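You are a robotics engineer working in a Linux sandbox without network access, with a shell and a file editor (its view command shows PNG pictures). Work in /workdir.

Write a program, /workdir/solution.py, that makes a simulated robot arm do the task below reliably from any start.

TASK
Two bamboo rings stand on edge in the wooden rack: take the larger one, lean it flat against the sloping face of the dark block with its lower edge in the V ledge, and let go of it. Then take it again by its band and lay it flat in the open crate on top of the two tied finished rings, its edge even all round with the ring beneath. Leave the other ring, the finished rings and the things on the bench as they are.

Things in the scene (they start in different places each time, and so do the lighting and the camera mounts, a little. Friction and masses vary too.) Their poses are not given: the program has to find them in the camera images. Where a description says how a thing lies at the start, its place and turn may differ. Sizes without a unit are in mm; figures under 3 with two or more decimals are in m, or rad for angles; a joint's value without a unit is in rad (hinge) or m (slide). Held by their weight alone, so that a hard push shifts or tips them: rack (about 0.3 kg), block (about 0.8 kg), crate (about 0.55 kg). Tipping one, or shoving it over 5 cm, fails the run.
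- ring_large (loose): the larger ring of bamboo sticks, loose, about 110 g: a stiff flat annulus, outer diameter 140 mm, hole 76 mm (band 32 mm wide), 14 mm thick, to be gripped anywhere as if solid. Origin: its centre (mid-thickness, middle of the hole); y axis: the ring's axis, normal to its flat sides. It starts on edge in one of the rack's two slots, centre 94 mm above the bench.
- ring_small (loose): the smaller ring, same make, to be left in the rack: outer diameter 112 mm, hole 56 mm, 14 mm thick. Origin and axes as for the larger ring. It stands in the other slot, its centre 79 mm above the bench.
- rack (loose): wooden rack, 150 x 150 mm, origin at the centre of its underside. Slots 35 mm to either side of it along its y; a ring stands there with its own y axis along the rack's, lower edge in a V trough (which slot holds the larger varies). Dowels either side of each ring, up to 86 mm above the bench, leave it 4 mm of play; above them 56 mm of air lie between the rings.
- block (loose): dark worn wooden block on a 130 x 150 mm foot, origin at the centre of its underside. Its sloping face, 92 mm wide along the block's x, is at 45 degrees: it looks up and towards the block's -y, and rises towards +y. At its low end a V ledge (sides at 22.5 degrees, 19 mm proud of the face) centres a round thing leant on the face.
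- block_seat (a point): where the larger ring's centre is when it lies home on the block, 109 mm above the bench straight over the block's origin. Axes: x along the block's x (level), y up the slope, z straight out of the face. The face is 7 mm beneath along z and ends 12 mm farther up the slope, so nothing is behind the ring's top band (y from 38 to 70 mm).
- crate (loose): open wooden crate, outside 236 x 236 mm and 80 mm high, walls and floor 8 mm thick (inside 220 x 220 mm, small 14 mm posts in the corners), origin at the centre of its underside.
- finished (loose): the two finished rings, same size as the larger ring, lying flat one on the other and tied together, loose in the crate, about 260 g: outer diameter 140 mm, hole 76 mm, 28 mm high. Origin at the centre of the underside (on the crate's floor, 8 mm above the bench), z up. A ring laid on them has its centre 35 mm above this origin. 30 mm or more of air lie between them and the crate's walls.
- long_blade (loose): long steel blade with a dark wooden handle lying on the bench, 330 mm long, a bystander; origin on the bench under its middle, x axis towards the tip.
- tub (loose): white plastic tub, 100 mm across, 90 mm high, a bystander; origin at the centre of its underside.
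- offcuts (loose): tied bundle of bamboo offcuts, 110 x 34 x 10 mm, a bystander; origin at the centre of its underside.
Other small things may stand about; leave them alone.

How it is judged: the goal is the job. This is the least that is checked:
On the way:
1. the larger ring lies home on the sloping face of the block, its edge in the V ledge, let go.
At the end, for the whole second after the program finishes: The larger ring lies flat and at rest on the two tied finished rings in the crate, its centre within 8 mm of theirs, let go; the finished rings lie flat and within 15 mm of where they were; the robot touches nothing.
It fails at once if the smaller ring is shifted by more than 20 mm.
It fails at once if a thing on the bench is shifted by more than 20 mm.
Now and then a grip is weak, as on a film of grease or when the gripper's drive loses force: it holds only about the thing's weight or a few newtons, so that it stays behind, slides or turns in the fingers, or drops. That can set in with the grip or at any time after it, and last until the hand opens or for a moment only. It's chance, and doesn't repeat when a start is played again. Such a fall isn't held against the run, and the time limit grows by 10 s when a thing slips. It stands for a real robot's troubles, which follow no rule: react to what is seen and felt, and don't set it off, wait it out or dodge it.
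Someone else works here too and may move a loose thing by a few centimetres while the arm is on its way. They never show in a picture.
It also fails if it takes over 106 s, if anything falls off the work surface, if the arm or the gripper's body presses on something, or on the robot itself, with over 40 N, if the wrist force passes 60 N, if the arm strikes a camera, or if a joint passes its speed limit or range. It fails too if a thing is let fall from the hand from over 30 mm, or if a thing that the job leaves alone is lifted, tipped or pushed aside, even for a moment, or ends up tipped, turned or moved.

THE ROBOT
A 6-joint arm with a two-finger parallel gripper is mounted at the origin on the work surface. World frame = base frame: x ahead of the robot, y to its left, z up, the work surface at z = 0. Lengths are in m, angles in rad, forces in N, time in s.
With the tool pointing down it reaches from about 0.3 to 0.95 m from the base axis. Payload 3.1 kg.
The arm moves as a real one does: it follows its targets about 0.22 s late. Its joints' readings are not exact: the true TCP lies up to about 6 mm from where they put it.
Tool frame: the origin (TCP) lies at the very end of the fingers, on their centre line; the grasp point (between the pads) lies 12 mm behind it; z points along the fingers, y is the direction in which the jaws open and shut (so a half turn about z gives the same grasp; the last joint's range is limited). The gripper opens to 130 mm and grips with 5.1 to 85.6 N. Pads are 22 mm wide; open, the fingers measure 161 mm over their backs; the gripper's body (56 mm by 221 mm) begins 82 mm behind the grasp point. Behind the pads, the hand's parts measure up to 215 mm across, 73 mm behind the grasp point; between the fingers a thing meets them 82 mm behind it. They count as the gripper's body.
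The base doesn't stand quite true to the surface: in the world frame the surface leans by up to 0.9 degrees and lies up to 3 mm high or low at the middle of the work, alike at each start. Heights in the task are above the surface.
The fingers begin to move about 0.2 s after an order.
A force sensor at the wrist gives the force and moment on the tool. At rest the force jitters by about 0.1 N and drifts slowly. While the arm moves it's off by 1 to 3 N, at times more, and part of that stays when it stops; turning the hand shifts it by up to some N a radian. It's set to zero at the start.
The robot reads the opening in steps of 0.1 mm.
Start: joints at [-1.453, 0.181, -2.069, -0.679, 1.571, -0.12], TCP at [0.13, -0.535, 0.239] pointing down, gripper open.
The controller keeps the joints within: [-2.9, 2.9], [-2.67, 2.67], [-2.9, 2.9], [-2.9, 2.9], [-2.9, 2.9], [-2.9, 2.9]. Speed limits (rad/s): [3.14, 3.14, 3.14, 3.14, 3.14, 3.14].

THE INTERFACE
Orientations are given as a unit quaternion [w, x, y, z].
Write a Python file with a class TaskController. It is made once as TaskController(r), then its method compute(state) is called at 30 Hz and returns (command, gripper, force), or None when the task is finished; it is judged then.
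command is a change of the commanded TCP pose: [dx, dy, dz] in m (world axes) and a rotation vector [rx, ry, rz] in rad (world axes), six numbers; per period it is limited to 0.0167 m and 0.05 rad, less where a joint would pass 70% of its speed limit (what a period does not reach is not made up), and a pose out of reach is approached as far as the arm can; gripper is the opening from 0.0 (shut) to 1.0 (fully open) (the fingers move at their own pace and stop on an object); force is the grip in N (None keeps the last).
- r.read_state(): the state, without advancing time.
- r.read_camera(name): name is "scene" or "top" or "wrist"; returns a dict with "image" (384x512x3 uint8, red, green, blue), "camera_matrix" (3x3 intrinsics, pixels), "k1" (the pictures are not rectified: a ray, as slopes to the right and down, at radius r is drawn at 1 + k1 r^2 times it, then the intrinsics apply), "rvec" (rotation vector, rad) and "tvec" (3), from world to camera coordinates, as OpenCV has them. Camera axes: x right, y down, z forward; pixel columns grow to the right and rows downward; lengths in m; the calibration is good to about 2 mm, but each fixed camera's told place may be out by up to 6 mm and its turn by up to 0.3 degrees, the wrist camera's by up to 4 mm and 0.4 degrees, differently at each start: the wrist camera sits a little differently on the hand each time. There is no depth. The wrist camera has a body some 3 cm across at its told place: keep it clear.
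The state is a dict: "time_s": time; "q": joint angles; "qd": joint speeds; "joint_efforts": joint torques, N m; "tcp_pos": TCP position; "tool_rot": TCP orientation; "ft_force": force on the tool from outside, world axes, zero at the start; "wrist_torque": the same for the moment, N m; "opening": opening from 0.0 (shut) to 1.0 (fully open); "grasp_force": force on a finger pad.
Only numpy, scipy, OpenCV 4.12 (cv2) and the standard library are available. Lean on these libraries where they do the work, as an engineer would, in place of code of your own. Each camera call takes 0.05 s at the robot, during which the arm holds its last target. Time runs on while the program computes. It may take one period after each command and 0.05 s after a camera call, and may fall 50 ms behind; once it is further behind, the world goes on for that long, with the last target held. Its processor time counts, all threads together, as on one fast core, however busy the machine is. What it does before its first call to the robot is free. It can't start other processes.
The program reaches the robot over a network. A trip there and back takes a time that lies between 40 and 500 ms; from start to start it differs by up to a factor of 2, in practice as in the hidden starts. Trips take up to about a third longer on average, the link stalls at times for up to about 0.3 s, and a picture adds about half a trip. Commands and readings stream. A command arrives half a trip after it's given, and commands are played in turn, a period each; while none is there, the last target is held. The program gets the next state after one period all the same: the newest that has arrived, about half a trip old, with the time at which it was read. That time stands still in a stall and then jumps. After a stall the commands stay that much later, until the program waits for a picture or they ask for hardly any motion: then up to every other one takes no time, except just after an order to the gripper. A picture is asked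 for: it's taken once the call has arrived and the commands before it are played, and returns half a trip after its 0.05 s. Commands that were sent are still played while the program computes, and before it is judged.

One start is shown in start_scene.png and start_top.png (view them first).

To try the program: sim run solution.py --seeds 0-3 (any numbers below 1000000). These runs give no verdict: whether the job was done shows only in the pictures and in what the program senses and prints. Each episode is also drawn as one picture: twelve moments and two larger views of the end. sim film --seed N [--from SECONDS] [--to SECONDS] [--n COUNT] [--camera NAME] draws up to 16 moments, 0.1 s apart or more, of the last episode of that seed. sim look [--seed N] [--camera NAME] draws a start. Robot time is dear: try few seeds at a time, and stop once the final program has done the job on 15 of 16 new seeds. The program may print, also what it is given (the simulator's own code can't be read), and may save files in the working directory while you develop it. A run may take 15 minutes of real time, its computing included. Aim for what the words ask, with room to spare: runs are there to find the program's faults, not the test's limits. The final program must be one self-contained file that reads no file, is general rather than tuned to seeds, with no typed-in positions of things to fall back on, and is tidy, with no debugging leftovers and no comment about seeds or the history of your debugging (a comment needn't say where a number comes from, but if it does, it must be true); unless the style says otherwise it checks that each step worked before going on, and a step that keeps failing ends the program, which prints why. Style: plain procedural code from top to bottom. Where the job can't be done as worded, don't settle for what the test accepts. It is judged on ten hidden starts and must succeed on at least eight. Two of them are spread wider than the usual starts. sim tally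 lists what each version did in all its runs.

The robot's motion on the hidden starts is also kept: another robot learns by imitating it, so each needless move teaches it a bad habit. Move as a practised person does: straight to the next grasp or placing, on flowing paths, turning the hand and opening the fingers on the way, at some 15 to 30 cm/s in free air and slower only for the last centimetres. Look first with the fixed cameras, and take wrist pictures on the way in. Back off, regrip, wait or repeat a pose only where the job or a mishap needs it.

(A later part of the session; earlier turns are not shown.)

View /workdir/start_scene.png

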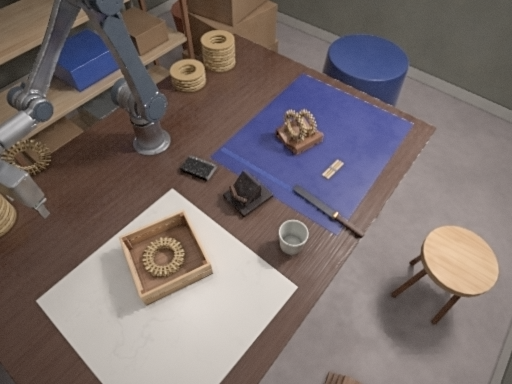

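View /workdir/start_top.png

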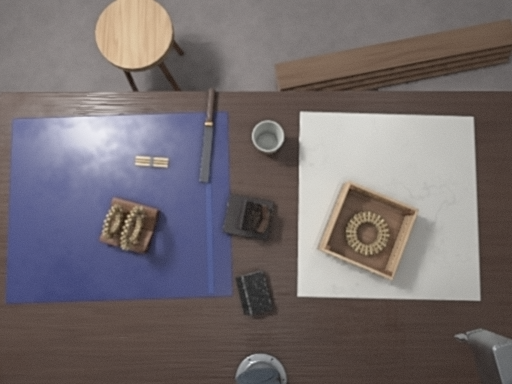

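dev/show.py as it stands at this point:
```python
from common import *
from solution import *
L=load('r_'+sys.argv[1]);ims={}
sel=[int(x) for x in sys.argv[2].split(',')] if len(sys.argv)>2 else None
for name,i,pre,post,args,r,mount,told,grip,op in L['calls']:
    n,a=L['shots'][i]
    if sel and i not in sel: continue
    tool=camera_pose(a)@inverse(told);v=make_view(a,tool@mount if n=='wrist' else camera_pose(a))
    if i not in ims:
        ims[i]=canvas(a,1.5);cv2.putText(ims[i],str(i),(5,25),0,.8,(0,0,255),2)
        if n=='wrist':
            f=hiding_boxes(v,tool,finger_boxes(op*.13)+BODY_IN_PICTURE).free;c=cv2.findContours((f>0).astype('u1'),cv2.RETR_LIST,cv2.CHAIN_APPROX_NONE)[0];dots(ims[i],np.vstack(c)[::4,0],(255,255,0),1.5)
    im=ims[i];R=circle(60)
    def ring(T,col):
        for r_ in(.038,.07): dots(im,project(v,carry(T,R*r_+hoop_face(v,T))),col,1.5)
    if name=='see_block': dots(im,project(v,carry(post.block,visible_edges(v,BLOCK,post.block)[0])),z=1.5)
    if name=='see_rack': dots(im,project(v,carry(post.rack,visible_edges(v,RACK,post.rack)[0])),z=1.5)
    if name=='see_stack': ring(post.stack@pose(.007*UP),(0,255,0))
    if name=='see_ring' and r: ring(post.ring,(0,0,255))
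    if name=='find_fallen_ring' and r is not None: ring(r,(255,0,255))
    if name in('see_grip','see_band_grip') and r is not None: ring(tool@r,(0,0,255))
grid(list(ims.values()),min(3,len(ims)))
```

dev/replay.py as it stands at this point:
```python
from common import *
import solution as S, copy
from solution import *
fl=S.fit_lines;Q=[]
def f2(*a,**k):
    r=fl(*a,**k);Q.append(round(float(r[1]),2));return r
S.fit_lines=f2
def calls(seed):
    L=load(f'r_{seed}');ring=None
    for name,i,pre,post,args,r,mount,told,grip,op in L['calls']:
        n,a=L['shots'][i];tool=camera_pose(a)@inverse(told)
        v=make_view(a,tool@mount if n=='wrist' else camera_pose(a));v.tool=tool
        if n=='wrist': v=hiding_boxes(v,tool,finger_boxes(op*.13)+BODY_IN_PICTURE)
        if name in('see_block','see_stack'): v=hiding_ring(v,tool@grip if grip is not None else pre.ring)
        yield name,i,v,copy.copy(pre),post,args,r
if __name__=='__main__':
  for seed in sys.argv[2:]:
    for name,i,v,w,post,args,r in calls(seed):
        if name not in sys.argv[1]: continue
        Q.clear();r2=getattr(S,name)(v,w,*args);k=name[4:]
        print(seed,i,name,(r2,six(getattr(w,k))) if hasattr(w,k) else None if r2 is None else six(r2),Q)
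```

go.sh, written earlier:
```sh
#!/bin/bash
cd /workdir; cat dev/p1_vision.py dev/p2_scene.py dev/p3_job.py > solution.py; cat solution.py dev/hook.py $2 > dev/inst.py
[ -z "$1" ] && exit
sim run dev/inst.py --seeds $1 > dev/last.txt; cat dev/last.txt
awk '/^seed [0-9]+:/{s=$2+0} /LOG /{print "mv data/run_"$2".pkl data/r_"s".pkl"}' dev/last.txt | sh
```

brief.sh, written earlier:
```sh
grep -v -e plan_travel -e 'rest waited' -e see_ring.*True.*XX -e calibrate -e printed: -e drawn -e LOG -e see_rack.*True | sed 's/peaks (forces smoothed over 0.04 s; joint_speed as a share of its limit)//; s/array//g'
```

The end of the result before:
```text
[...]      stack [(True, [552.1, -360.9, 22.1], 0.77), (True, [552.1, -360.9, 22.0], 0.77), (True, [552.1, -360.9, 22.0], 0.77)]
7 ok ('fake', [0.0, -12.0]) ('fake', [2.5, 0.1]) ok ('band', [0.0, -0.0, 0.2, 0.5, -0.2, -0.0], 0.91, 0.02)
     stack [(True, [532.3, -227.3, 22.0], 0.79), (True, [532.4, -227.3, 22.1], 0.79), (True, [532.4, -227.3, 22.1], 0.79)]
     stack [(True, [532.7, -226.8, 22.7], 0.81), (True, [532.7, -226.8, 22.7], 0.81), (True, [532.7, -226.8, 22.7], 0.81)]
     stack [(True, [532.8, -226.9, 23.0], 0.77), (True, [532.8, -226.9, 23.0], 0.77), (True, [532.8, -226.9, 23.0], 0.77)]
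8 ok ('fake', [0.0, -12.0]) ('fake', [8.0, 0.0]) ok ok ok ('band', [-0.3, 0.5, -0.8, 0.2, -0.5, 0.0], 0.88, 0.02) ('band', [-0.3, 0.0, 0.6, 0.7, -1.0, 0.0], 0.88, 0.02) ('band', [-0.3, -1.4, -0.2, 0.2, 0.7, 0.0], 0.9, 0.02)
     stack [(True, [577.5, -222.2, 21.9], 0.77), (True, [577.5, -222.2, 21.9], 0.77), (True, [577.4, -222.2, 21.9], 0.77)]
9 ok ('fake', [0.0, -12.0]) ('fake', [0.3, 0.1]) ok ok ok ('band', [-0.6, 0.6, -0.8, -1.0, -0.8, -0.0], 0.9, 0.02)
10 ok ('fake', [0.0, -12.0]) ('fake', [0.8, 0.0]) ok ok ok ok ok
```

```bash
cd /workdir/dev; sed -i 's/^PITCH = 15/PITCH = 18/' p3_job.py; ./go.sh 2,9,10,11,12,13,14,15 | sh brief.sh
```

```text
seed 2: ran (25.47 s, 1.03 s of it while the program computed)
  : {'wrist_N': 9.97, 'joint_speed': 0.41}; upsets: ['block was moved 19 mm at 11.4 s']
    [6.91] see_ring (0.08s) True [579.2 329.3  93.7] moved [-7.4  2.4 -0.3 -0.3  0.3 -0.7] q 0.77
    [8.78] take True 13.9 30.0 err [ 0.3  0.6 -0.2  0.1 -0.   0.1] F [ 0.8 -0.9 -0.1]
    [11.72] see_block (0.03s) True [521.1  89.2  -1.8] moved [ 8.  -4.6 -1.7 -0.2  0.1 -0.5] q 0.82
    [13.2] see_block (0.03s) True [520.6  89.   -1.3] moved [-0.5 -0.2  0.5  0.   0.3 -0.6] q 0.86
    [16.56] see_ring (0.03s) True [522.2  90.6 111.1] moved [ 1.   1.   2.2 -0.9 -0.5 -0.6] q 0.91
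    [16.56] is_home (0.00s) True [0.9 3.3 1.5] 1.0
    The ring lies home on the block.
    [18.23] take True 33.6 21.1 err [-0.5  0.5 -0.4  0.2  0.  -0. ] F [0.3 2.8 0.9]
    [20.86] see_band_grip (0.02s) [-0.2  0.7 -0.9  0.1 -1.6 -0. ] q 0.88 open 33.1
    [20.86] see_stack (0.03s) True [ 566.4 -181.    22. ] moved [-5.6  6.4 -0.   0.  -0.   0. ] q 0.77
    [23.95] see_ring (0.03s) True [ 566.7 -181.3   43.8] moved [ 0.3 -0.3 -0.4  0.1  0.2  0. ] q 0.93
    The ring lies on the finished rings, 0.9 mm off their centre.
seed 9: ran (24.55 s, 1.18 s of it while the program computed)
  : {'wrist_N': 2.25, 'joint_speed': 0.32}; upsets: ['block was moved 22 mm at 10.6 s']
    [6.34] see_ring (0.07s) True [461.3 207.7  95.4] moved [-7.5 -0.1  1.4  0.  -0.1  0.3] q 0.62
    [8.17] take True 13.9 30.2 err [-0.5  0.6 -0.8  0.1  0.1  0.1] F [ 1.3 -1.5 -1.6]
    [10.82] see_block (0.26s) True [483.4  25.9   0. ] moved [-29.3  -9.6   0.1  -0.3   0.1   0.2] q 0.73
    [12.57] see_block (0.03s) True [483.   25.2  -0.3] moved [-0.4 -0.7 -0.3 -0.2  0.1 -0.2] q 0.66
    [15.89] see_ring (0.02s) True [486.   26.5 110.6] moved [ 2.5  0.1 -0.1  0.2 -0.2 -0.3] q 0.93
    [15.89] is_home (0.00s) True [2.7 1.1 1.6] 0.5
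    The ring lies home on the block.
    [17.56] take True 32.3 29.8 err [-0.3  0.3 -0.7  0.2  0.1 -0.1] F [ 1.2 -0.1 -2.7]
    [20.01] see_band_grip (0.02s) [-0.6  0.5 -0.9 -0.9 -0.9 -0. ] q 0.9 open 32.1
    [20.01] see_stack (0.03s) True [ 577.5 -222.    22. ] moved [-6.4  2.8  0.   0.  -0.   0. ] q 0.79
    [23.03] see_ring (0.02s) True [ 577.3 -223.5   43.9] moved [-0.2 -1.6 -0.3 -0.4  0.3  0. ] q 0.93
    The ring lies on the finished rings, 1.8 mm off their centre.
seed 10: ran (25.3 s, 1.1 s of it while the program computed)
  : {'wrist_N': 2.36, 'joint_speed': 0.32}
    [6.8] see_ring (0.08s) True [591.3 351.4  92.8] moved [-4.7  0.5 -1.2  0.1  0.1 -1.2] q 0.79
    [8.58] take True 13.9 30.0 err [ 0.3  0.8 -0.3  0.1 -0.   0.2] F [-0.7  1.2  0.2]
    [11.34] see_block (0.03s) True [485.4  60.9  -0.7] moved [-5.3  0.4 -0.7  0.3  0.1  0.7] q 0.78
    [12.78] see_block (0.03s) True [485.5  60.3  -1.3] moved [ 0.1 -0.6 -0.6 -0.4 -0.   0.5] q 0.64
    [16.03] see_ring (0.02s) True [488.2  62.1 111.4] moved [ 2.7  1.7  1.4 -0.6 -0.7 -0.6] q 0.93
    [16.03] see_block (0.03s) True [488.2  60.3  -1.6] moved [ 2.7 -0.  -0.3  0.   0.5 -0.1] q 0.63
    [16.03] is_home (0.03s) True [-0.7  4.1  1.5] 1.5
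    The ring lies home on the block.
    [17.73] take True 32.7 28.7 err [ 0.1 -0.1 -0.4  0.1 -0.  -0.1] F [-0.4 -1.  -0.9]
    [20.78] see_band_grip (0.02s) [-0.7  0.1  0.3  0.5 -1.1 -0. ] q 0.91 open 32.6
    [20.78] see_stack (0.03s) True [ 533.  -387.4   22.2] moved [ 1.8  2.9  0.   0.  -0.   0. ] q 0.79
    [23.8] see_ring (0.03s) True [ 532.3 -388.3   43.7] moved [-0.6 -0.9 -0.7  0.2 -0.3 -0. ] q 0.93
    The ring lies on the finished rings, 1.2 mm off their centre.
seed 11: ran (27.96 s, 1.06 s of it while the program computed)
  : {'wrist_N': 2.44, 'joint_speed': 0.33}
    [7.78] see_ring (0.07s) True [469.5 380.9  92.9] moved [ 2.7  2.  -1.1 -0.4 -0.3  0.8] q 0.69
    [9.73] take True 13.9 30.0 err [ 0.1  0.4 -0.1  0.  -0.   0.1] F [-0.2  0.8  0. ]
    [13.27] see_block (0.04s) True [480.1 -69.7  -1.2] moved [ 5.5  1.2 -1.4 -0.4  0.1 -0.5] q 0.74
    [14.88] see_block (0.03s) True [479.4 -70.   -2.3] moved [-0.7 -0.2 -1.1 -0.1  0.6 -0.1] q 0.74
    [18.43] see_ring (0.02s) True [482.9 -67.5 110.2] moved [ 2.5  1.4  0.7 -1.  -0.6 -0.8] q 0.87
    [18.43] is_home (0.00s) True [1.7 3.8 1.2] 1.6
    The ring lies home on the block.
    [20.26] take True 32.3 28.7 err [ 0.2  0.2 -0.2  0.2 -0.1 -0. ] F [0.6 1.4 0.8]
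    [23.16] see_band_grip (0.02s) [-1.   0.5 -0.7  0.4 -1.   0. ] q 0.88 open 32.2
    [23.16] see_stack (0.03s) True [ 440.3 -376.3   22.6] moved [ 6.8  7.1  0.4  0.  -0.   0. ] q 0.79
    [26.38] see_ring (0.02s) True [ 440.1 -376.9   45.2] moved [-0.1 -0.6  0.4  0.2 -0.  -0. ] q 0.93
    The ring lies on the finished rings, 1.7 mm off their centre.
seed 12: ran (26.42 s, 0.93 s of it while the program computed)
  : {'wrist_N': 2.4, 'joint_speed': 0.32}
    [6.84] see_ring (0.09s) True [396.  330.6  94. ] moved [-6.4 -1.3  0.   0.2 -0.5  0. ] q 0.85
    [8.71] take True 13.9 30.0 err [ 0.1  0.5 -0.3  0.1  0.   0.2] F [-0.8  1.6 -0. ]
    [11.91] see_block (0.03s) True [480.1 -58.8  -0.1] moved [ 0.3  1.6  0.1  0.4  0.2 -1.2] q 0.74
    [13.47] see_block (0.03s) True [479.7 -59.2  -0.4] moved [-0.4 -0.4 -0.3 -0.2  0.2 -0.2] q 0.71
    [16.87] see_ring (0.03s) True [484.3 -58.3 111.2] moved [ 3.8  1.3  0.7 -1.1  0.3  0.2] q 0.93
    [16.87] see_block (0.03s) True [482.1 -59.9   3.3] moved [ 2.4 -0.7  3.7  0.1 -0.   0.3] q 0.76
    [16.87] is_home (0.03s) True [ 1.4  1.  -2.5] 1.1
    The ring lies home on the block.
    [18.62] take True 32.3 28.2 err [ 0.2 -0.1 -0.5  0.1 -0.1 -0.1] F [-0.3 -1.  -0.8]
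    [21.27] see_band_grip (0.02s) [-1.2  0.4  0.1 -0.  -0.4  0. ] q 0.88 open 32.2
    [21.27] see_stack (0.03s) True [ 626.1 -328.7   21.8] moved [ 2.6  1.9 -0.2  0.  -0.   0. ] q 0.79
    [24.95] see_ring (0.02s) True [ 626.7 -328.7   43.6] moved [ 0.6  0.  -0.5  0.3  0.2  0. ] q 0.93
    The ring lies on the finished rings, 0.9 mm off their centre.
seed 13: ran (26.15 s, 1.05 s of it while the program computed)
  : {'wrist_N': 3.67, 'joint_speed': 0.33}; upsets: ['block was moved 32 mm at 4.4 s']
    [6.52] see_ring (0.08s) True [583.5 362.1  92.7] moved [-11.2  -3.3  -1.3   1.2  -0.   -2.9] q 0.57
    [8.41] take True 13.9 30.9 err [-0.1  1.5 -0.3  0.1 -0.   0.1] F [ 0.7 -4.3  5.3]
    [11.87] see_block (0.27s) True [527.2 -99.1  -1.5] moved [-28.2 -28.1  -1.6   0.3   0.    1. ] q 0.65
    [13.67] see_block (0.04s) True [527.1 -99.1  -1.7] moved [-0.2 -0.  -0.2 -0.2 -0.   0.2] q 0.64
    [16.9] see_ring (0.02s) True [530.1 -98.1 110.2] moved [ 2.8  1.6  1.  -0.6 -0.2 -0.1] q 0.93
    [16.9] is_home (0.00s) True [3.1 2.6 1.6] 0.5
    The ring lies home on the block.
    [18.59] take True 32.2 28.0 err [-0.6  0.6 -0.8  0.2  0.1 -0.1] F [-1.4  0.4  1.2]
    [20.88] see_band_grip (0.02s) [-0.3  0.6 -1.1 -0.9 -0.8 -0. ] q 0.9 open 32.2
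    [20.88] see_stack (0.03s) True [ 501.1 -338.3   22.1] moved [-7.3  0.3  0.1  0.   0.   0. ] q 0.77
    [24.68] see_ring (0.02s) True [ 501.  -338.9   44.1] moved [-0.1 -0.6 -0.2 -0.1  0.1  0. ] q 0.93
    The ring lies on the finished rings, 1.1 mm off their centre.
seed 14: ran (24.36 s, 0.8 s of it while the program computed)
  : {'wrist_N': 3.43, 'joint_speed': 0.33}
    [6.05] see_ring (0.08s) True [450.7 264.9  93.1] moved [-0.6  0.1 -0.9  1.3 -0.1 -0.8] q 0.64
    [7.8] take True 13.9 29.8 err [ 0.1  0.3 -0.7 -0.   0.   0. ] F [-1.8  1.7  1.2]
    [10.66] see_block (0.03s) True [557.2  30.8  -1.1] moved [ 0.   2.1 -1.1 -0.3  0.  -1.1] q 0.61
    [12.09] see_block (0.03s) True [556.2  29.6  -3.5] moved [-1.1 -1.2 -2.4 -0.1  0.1 -0.4] q 0.57
    [15.36] see_ring (0.02s) True [559.   31.4 110.6] moved [ 1.8  0.   1.   0.1 -0.3 -0.3] q 0.93
    [15.36] see_block (0.03s) True [557.2  31.7  -1.2] moved [ 1.   2.2  2.3  0.  -0.3 -0.4] q 0.79
    [15.36] is_home (0.03s) True [2.2 1.2 2.8] 0.4
    The ring lies home on the block.
    [17.04] take True 32.5 29.1 err [-0.1  0.1 -0.4  0.2  0.  -0.1] F [-0.4  1.4 -0. ]
    [19.87] see_band_grip (0.02s) [-0.6  0.2 -0.7  0.  -0.4 -0. ] q 0.91 open 32.2
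    [19.87] see_stack (0.03s) True [ 575.1 -354.8   22. ] moved [ 1.7  2.6 -0.   0.  -0.   0. ] q 0.79
    [22.87] see_ring (0.03s) True [ 574.9 -355.7   43.9] moved [-0.2 -0.8 -0.3  0.3 -0.2 -0. ] q 0.93
    The ring lies on the finished rings, 1.2 mm off their centre.
seed 15: ran (26.3 s, 1.25 s of it while the program computed)
  : {'wrist_N': 2.35, 'joint_speed': 0.32}
    [6.87] see_ring (0.08s) True [478.9 295.8  93.5] moved [-6.3  1.2 -0.5 -0.5 -0.1  1. ] q 0.68
    [8.76] take True 13.9 30.0 err [ 0.3  0.5 -0.2  0.1 -0.   0.2] F [ 0.4 -0.8  0.3]
    [12.06] see_block (0.04s) True [648.4 -54.5  -1.9] moved [-0.6  4.5 -1.8 -0.3  0.1  2.4] q 0.64
    [13.48] see_block (0.04s) True [646.8 -55.7  -4.4] moved [-1.6 -1.2 -2.6 -0.2  0.3 -0.3] q 0.58
    [16.92] see_ring (0.03s) True [650.1 -53.8 108.8] moved [1.6 0.2 0.  0.4 0.2 0.3] q 0.93
    [16.92] see_block (0.21s) False [646.8 -55.7  -4.4] moved [0. 0. 0. 0. 0. 0.] q 0.52
    [16.92] is_home (0.21s) True [2.2 4.1 2. ] 0.8
    The ring lies home on the block.
    [18.79] take True 32.3 28.2 err [-0.1 -0.3 -0.1  0.1  0.1 -0.1] F [ 0.   0.5 -0.4]
    [21.67] see_band_grip (0.02s) [-0.2  0.6 -0.2 -0.  -0.6  0. ] q 0.91 open 32.3
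    [21.67] see_stack (0.03s) True [ 534.1 -401.2   22. ] moved [-0.3  3.9 -0.   0.1 -0.   0. ] q 0.79
    [24.77] see_ring (0.03s) True [ 533.8 -401.7   43.9] moved [-0.3 -0.5 -0.4  0.   0.1  0. ] q 0.93
    The ring lies on the finished rings, 1.0 mm off their centre.
8 run
```

```bash
cd /workdir/dev; export OMP_NUM_THREADS=1; python3 show.py 13 3,4,5; cp ../m.png ../z.png; python3 show.py 15 4,5,6; cp ../m.png ../y.png;python3 show.py 14 3,5,6; python3 -c "
import cv2,numpy as np
cv2.imwrite('/workdir/m.png',np.vstack([cv2.imread('/workdir/'+f+'.png') for f in 'zym']))"; cd ..; sim tally
```

View /workdir/m.png

```text
version 1, dev/cap.py: 4 runs, on seeds 0-3; peak wrist force 0 N, highest fall 0 mm, largest shift of a thing to be left alone 0 mm
version 2, dev/survey.py: 2 runs, on seeds 1-2; peak wrist force 2 N, highest fall 0 mm, largest shift of a thing to be left alone 0 mm
version 3, dev/cap.py: 20 runs, on seeds 4-23; peak wrist force 0 N, highest fall 0 mm, largest shift of a thing to be left alone 0 mm
version 4, dev/inst.py: 1 runs, on seeds 1; peak wrist force 3 N, highest fall 0 mm, largest shift of a thing to be left alone 0 mm
version 5, dev/inst.py: 4 runs, on seeds 0-3; peak wrist force 9 N, highest fall 22 mm, largest shift of a thing to be left alone 5 mm
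version 6, dev/inst.py: 8 runs, on seeds 2,4-10; peak wrist force 43 N, highest fall 1 mm, largest shift of a thing to be left alone 1 mm
version 7, dev/inst.py: 8 runs, on seeds 2,9-15; peak wrist force 10 N, highest fall 0 mm, largest shift of a thing to be left alone 0 mm
The program as it stands hasn't run.
```

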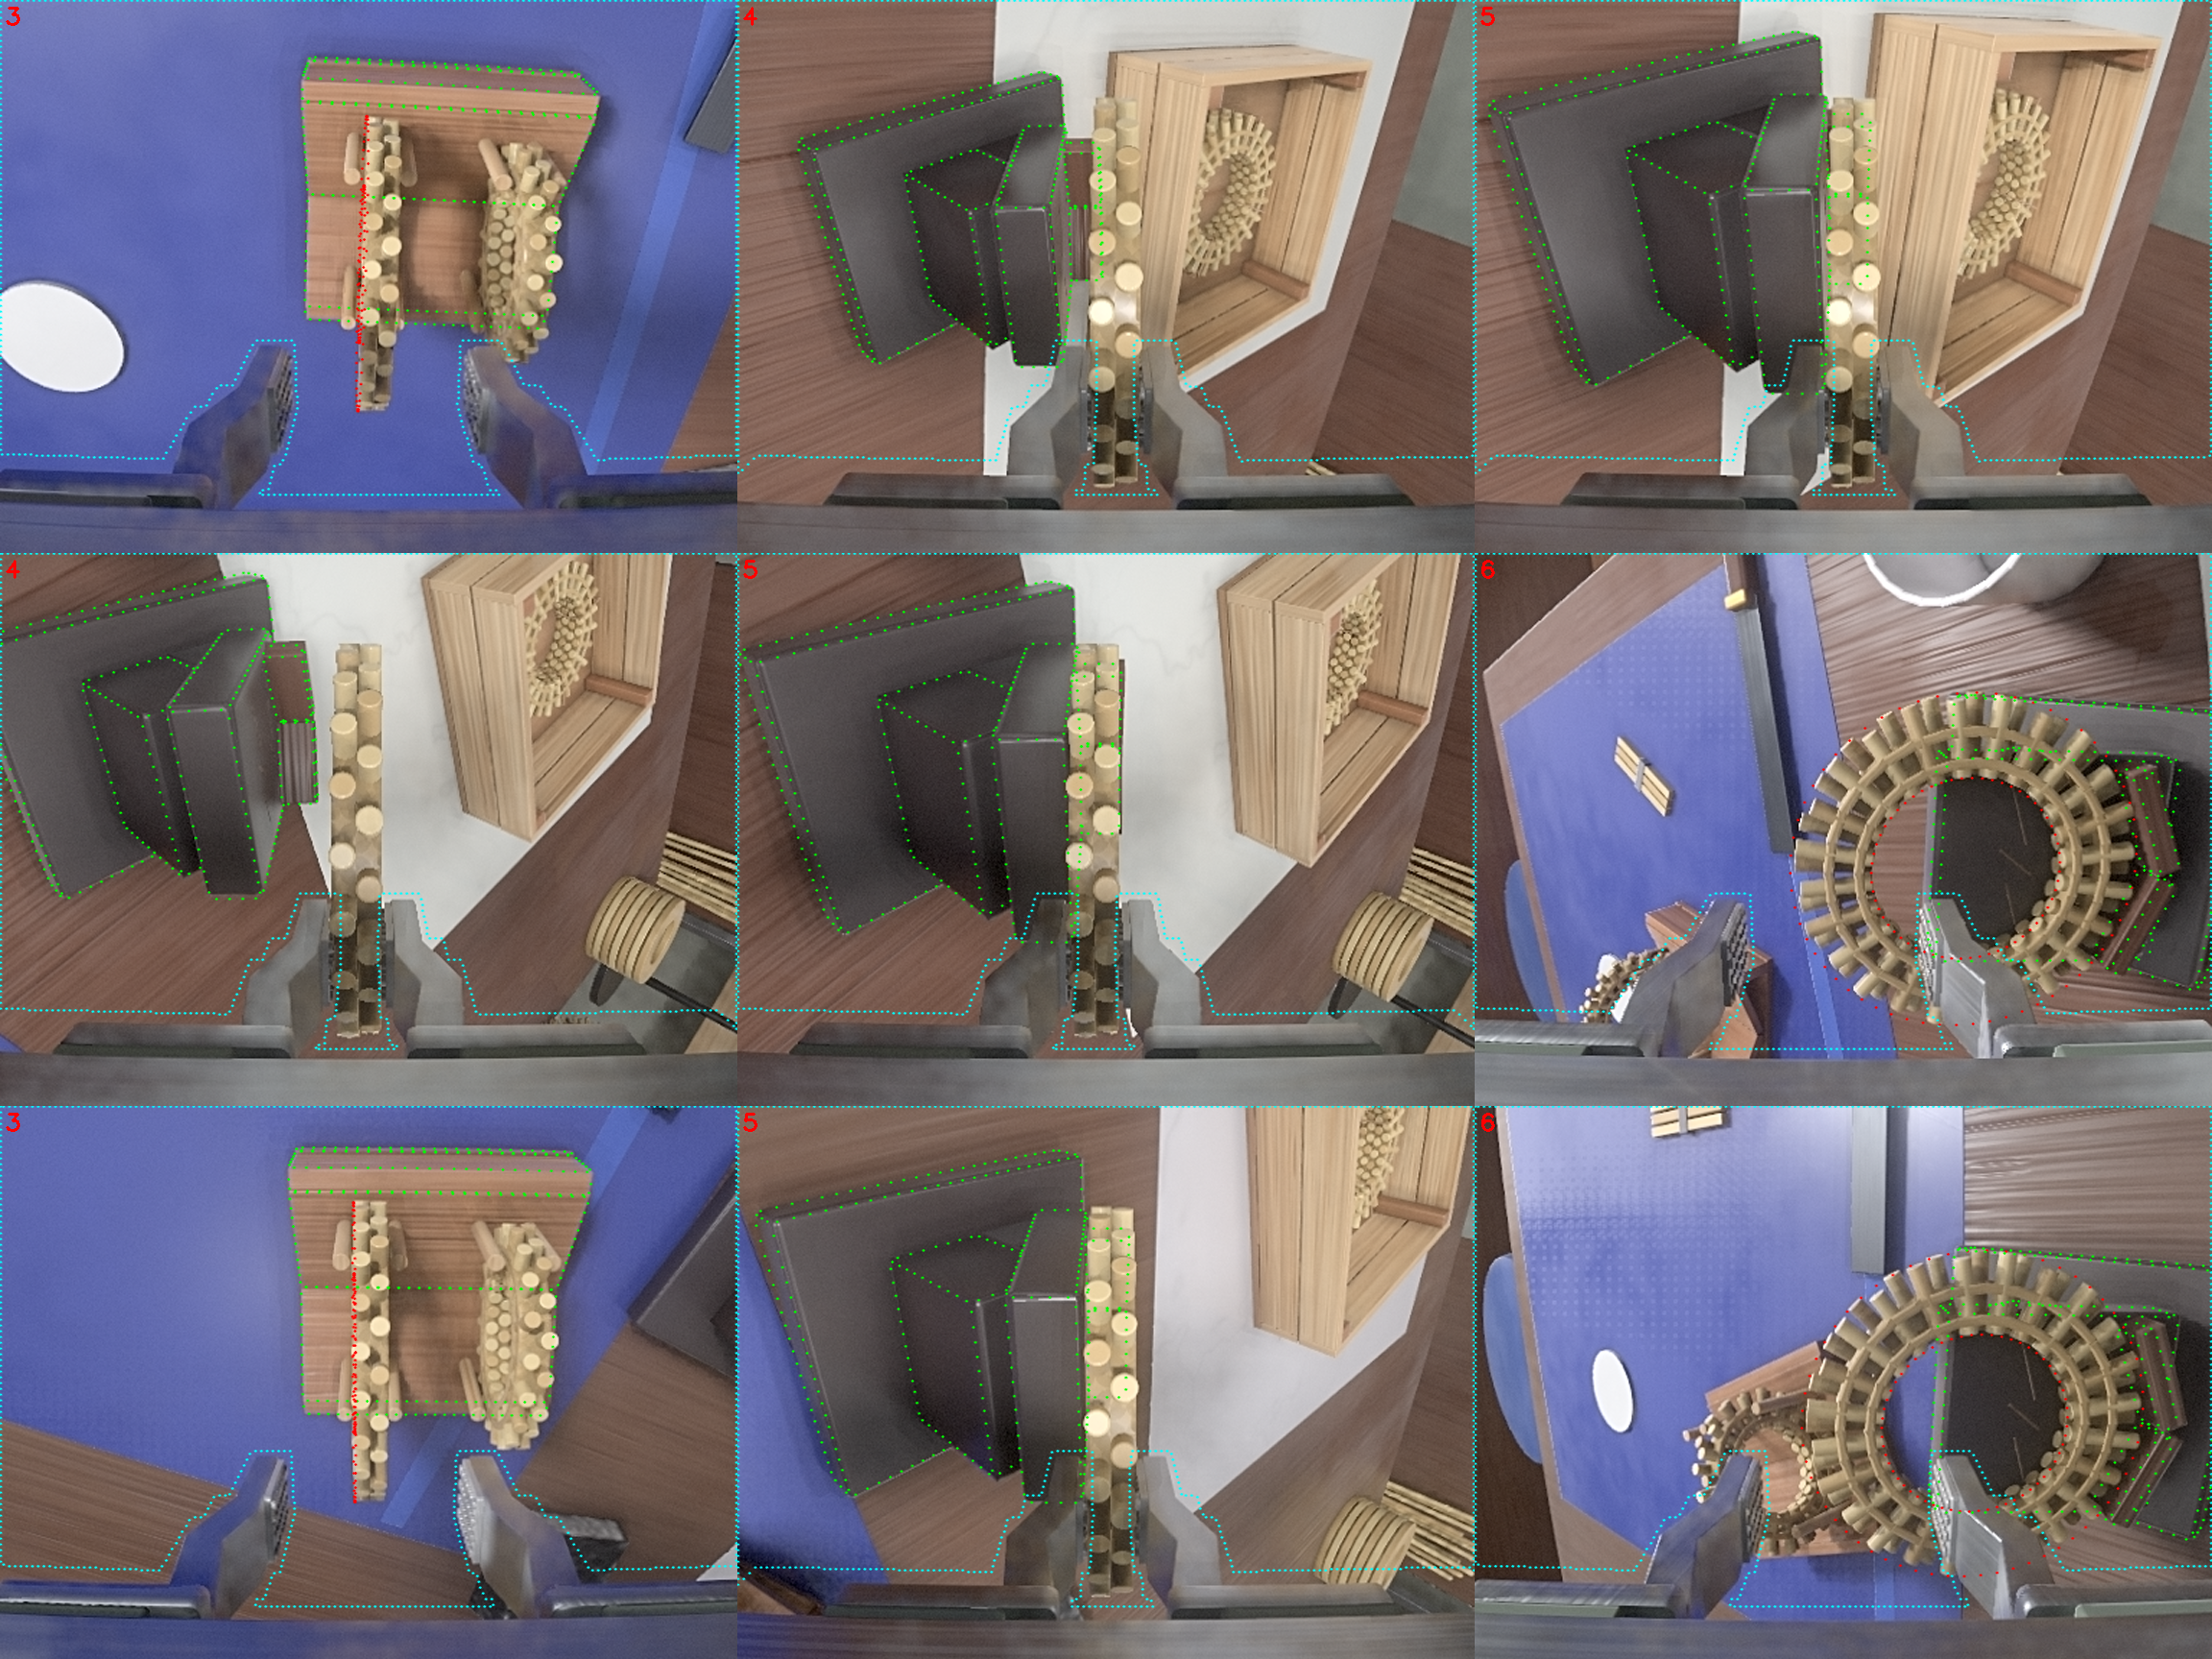

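```bash
cd /workdir/dev; export OMP_NUM_THREADS=1; cat > t2.py <<'E'
from replay import *
rng=np.random.default_rng(0);good=[];wrong=[];res={};RG=[]
for seed in list(range(16)):
    C=list(calls(seed));L=load(f'r_{seed}')['calls']
    for (name,i,v,w,post,args,r),raw in zip(C,L):
        if name=='see_block' and r and raw[8] is not None and not is_across_band(raw[8]):
            for k in range(5):
                a=rng.uniform(0,6.3);w2=copy.copy(w);w2.block=on_bench(post.block[:3,3]+rng.uniform(.005,.048)*np.array([np.cos(a),np.sin(a),0]),six(post.block)[5]*DEG+rng.uniform(-12,12)*DEG)
                if k<3:
                    T,q=see_boxes(v,BLOCK,w2.block,.012,np.array([-4,0,4]));(good if distance(T,post.block)<.004 else wrong).append(round(float(q),2))
                ok=see_block(v,w2);e=distance(w2.block,post.block)*1000;key='miss' if not ok else 'ok' if e<3 else 'off';res[key]=res.get(key,0)+1
                if key!='ok': print(seed,i,key,(w2.block-post.block)[:3,3]*1000,Q[-2:])
        if name=='see_rack':
            for k in range(4):
                a=rng.uniform(0,6.3);w2=copy.copy(w);w2.rack=shifted(post.rack@pose(turn=UP*rng.uniform(-12,12)*DEG),rng.uniform(.005,.045)*np.array([np.cos(a),np.sin(a),0]))
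                ok=see_rack(v,w2);RG.append((ok,distance(w2.ring,post.ring)*1000,Q[-1]))
print(res,'good',np.sort(good)[:10],'wrong',np.sort(wrong)[-15:]);RG=np.array(RG);print('rack',RG[:,0].mean(),np.sort(RG[:,1])[-6:],np.sort(RG[:,2])[:8])
E
python3 t2.py
```

```text
1 4 off [1.29 2.12 2.93] [0.18, 0.66]
1 4 off [1.67 1.49 2.47] [0.22, 0.66]
4 5 miss [-46.9    2.9    3.09] [0.16, 0.52]
4 6 off [1.33 1.63 2.16] [0.21, 0.68]
7 4 off [2.15 1.15 2.11] [0.31, 0.68]
7 5 off [1.53 1.78 2.95] [0.19, 0.59]
7 5 off [2.62 1.22 2.39] [0.65, 0.65]
8 5 off [0.68 3.23 2.33] [0.71, 0.71]
8 6 off [1.63 2.18 3.1 ] [0.41, 0.73]
11 4 off [2.2  2.32 3.29] [0.66, 0.66]
13 5 miss [-24.59  -4.3    1.71] [0.25, 0.53]
14 5 miss [ 6.04 -1.85  3.53] [0.32, 0.47]
14 5 miss [33.12  5.86  3.53] [0.27, 0.49]
14 5 miss [5.17 7.07 3.53] [0.47, 0.47]
15 5 miss [34.63 -9.15  4.44] [0.19, 0.43]
15 5 miss [ 6.66 -8.39  4.44] [0.51, 0.51]
{'ok': 159, 'off': 9, 'miss': 7} good [0.28 0.31 0.38 0.4  0.43 0.44 0.47 0.47 0.47 0.49] wrong [0.33 0.34 0.34 0.34 0.36 0.38 0.39 0.4  0.4  0.44 0.45 0.49 0.5  0.66 0.71]
rack 1.0 [0.86 0.92 2.67 2.68 2.68 2.7 ] [0.54 0.55 0.57 0.58 0.58 0.58 0.58 0.59]
```

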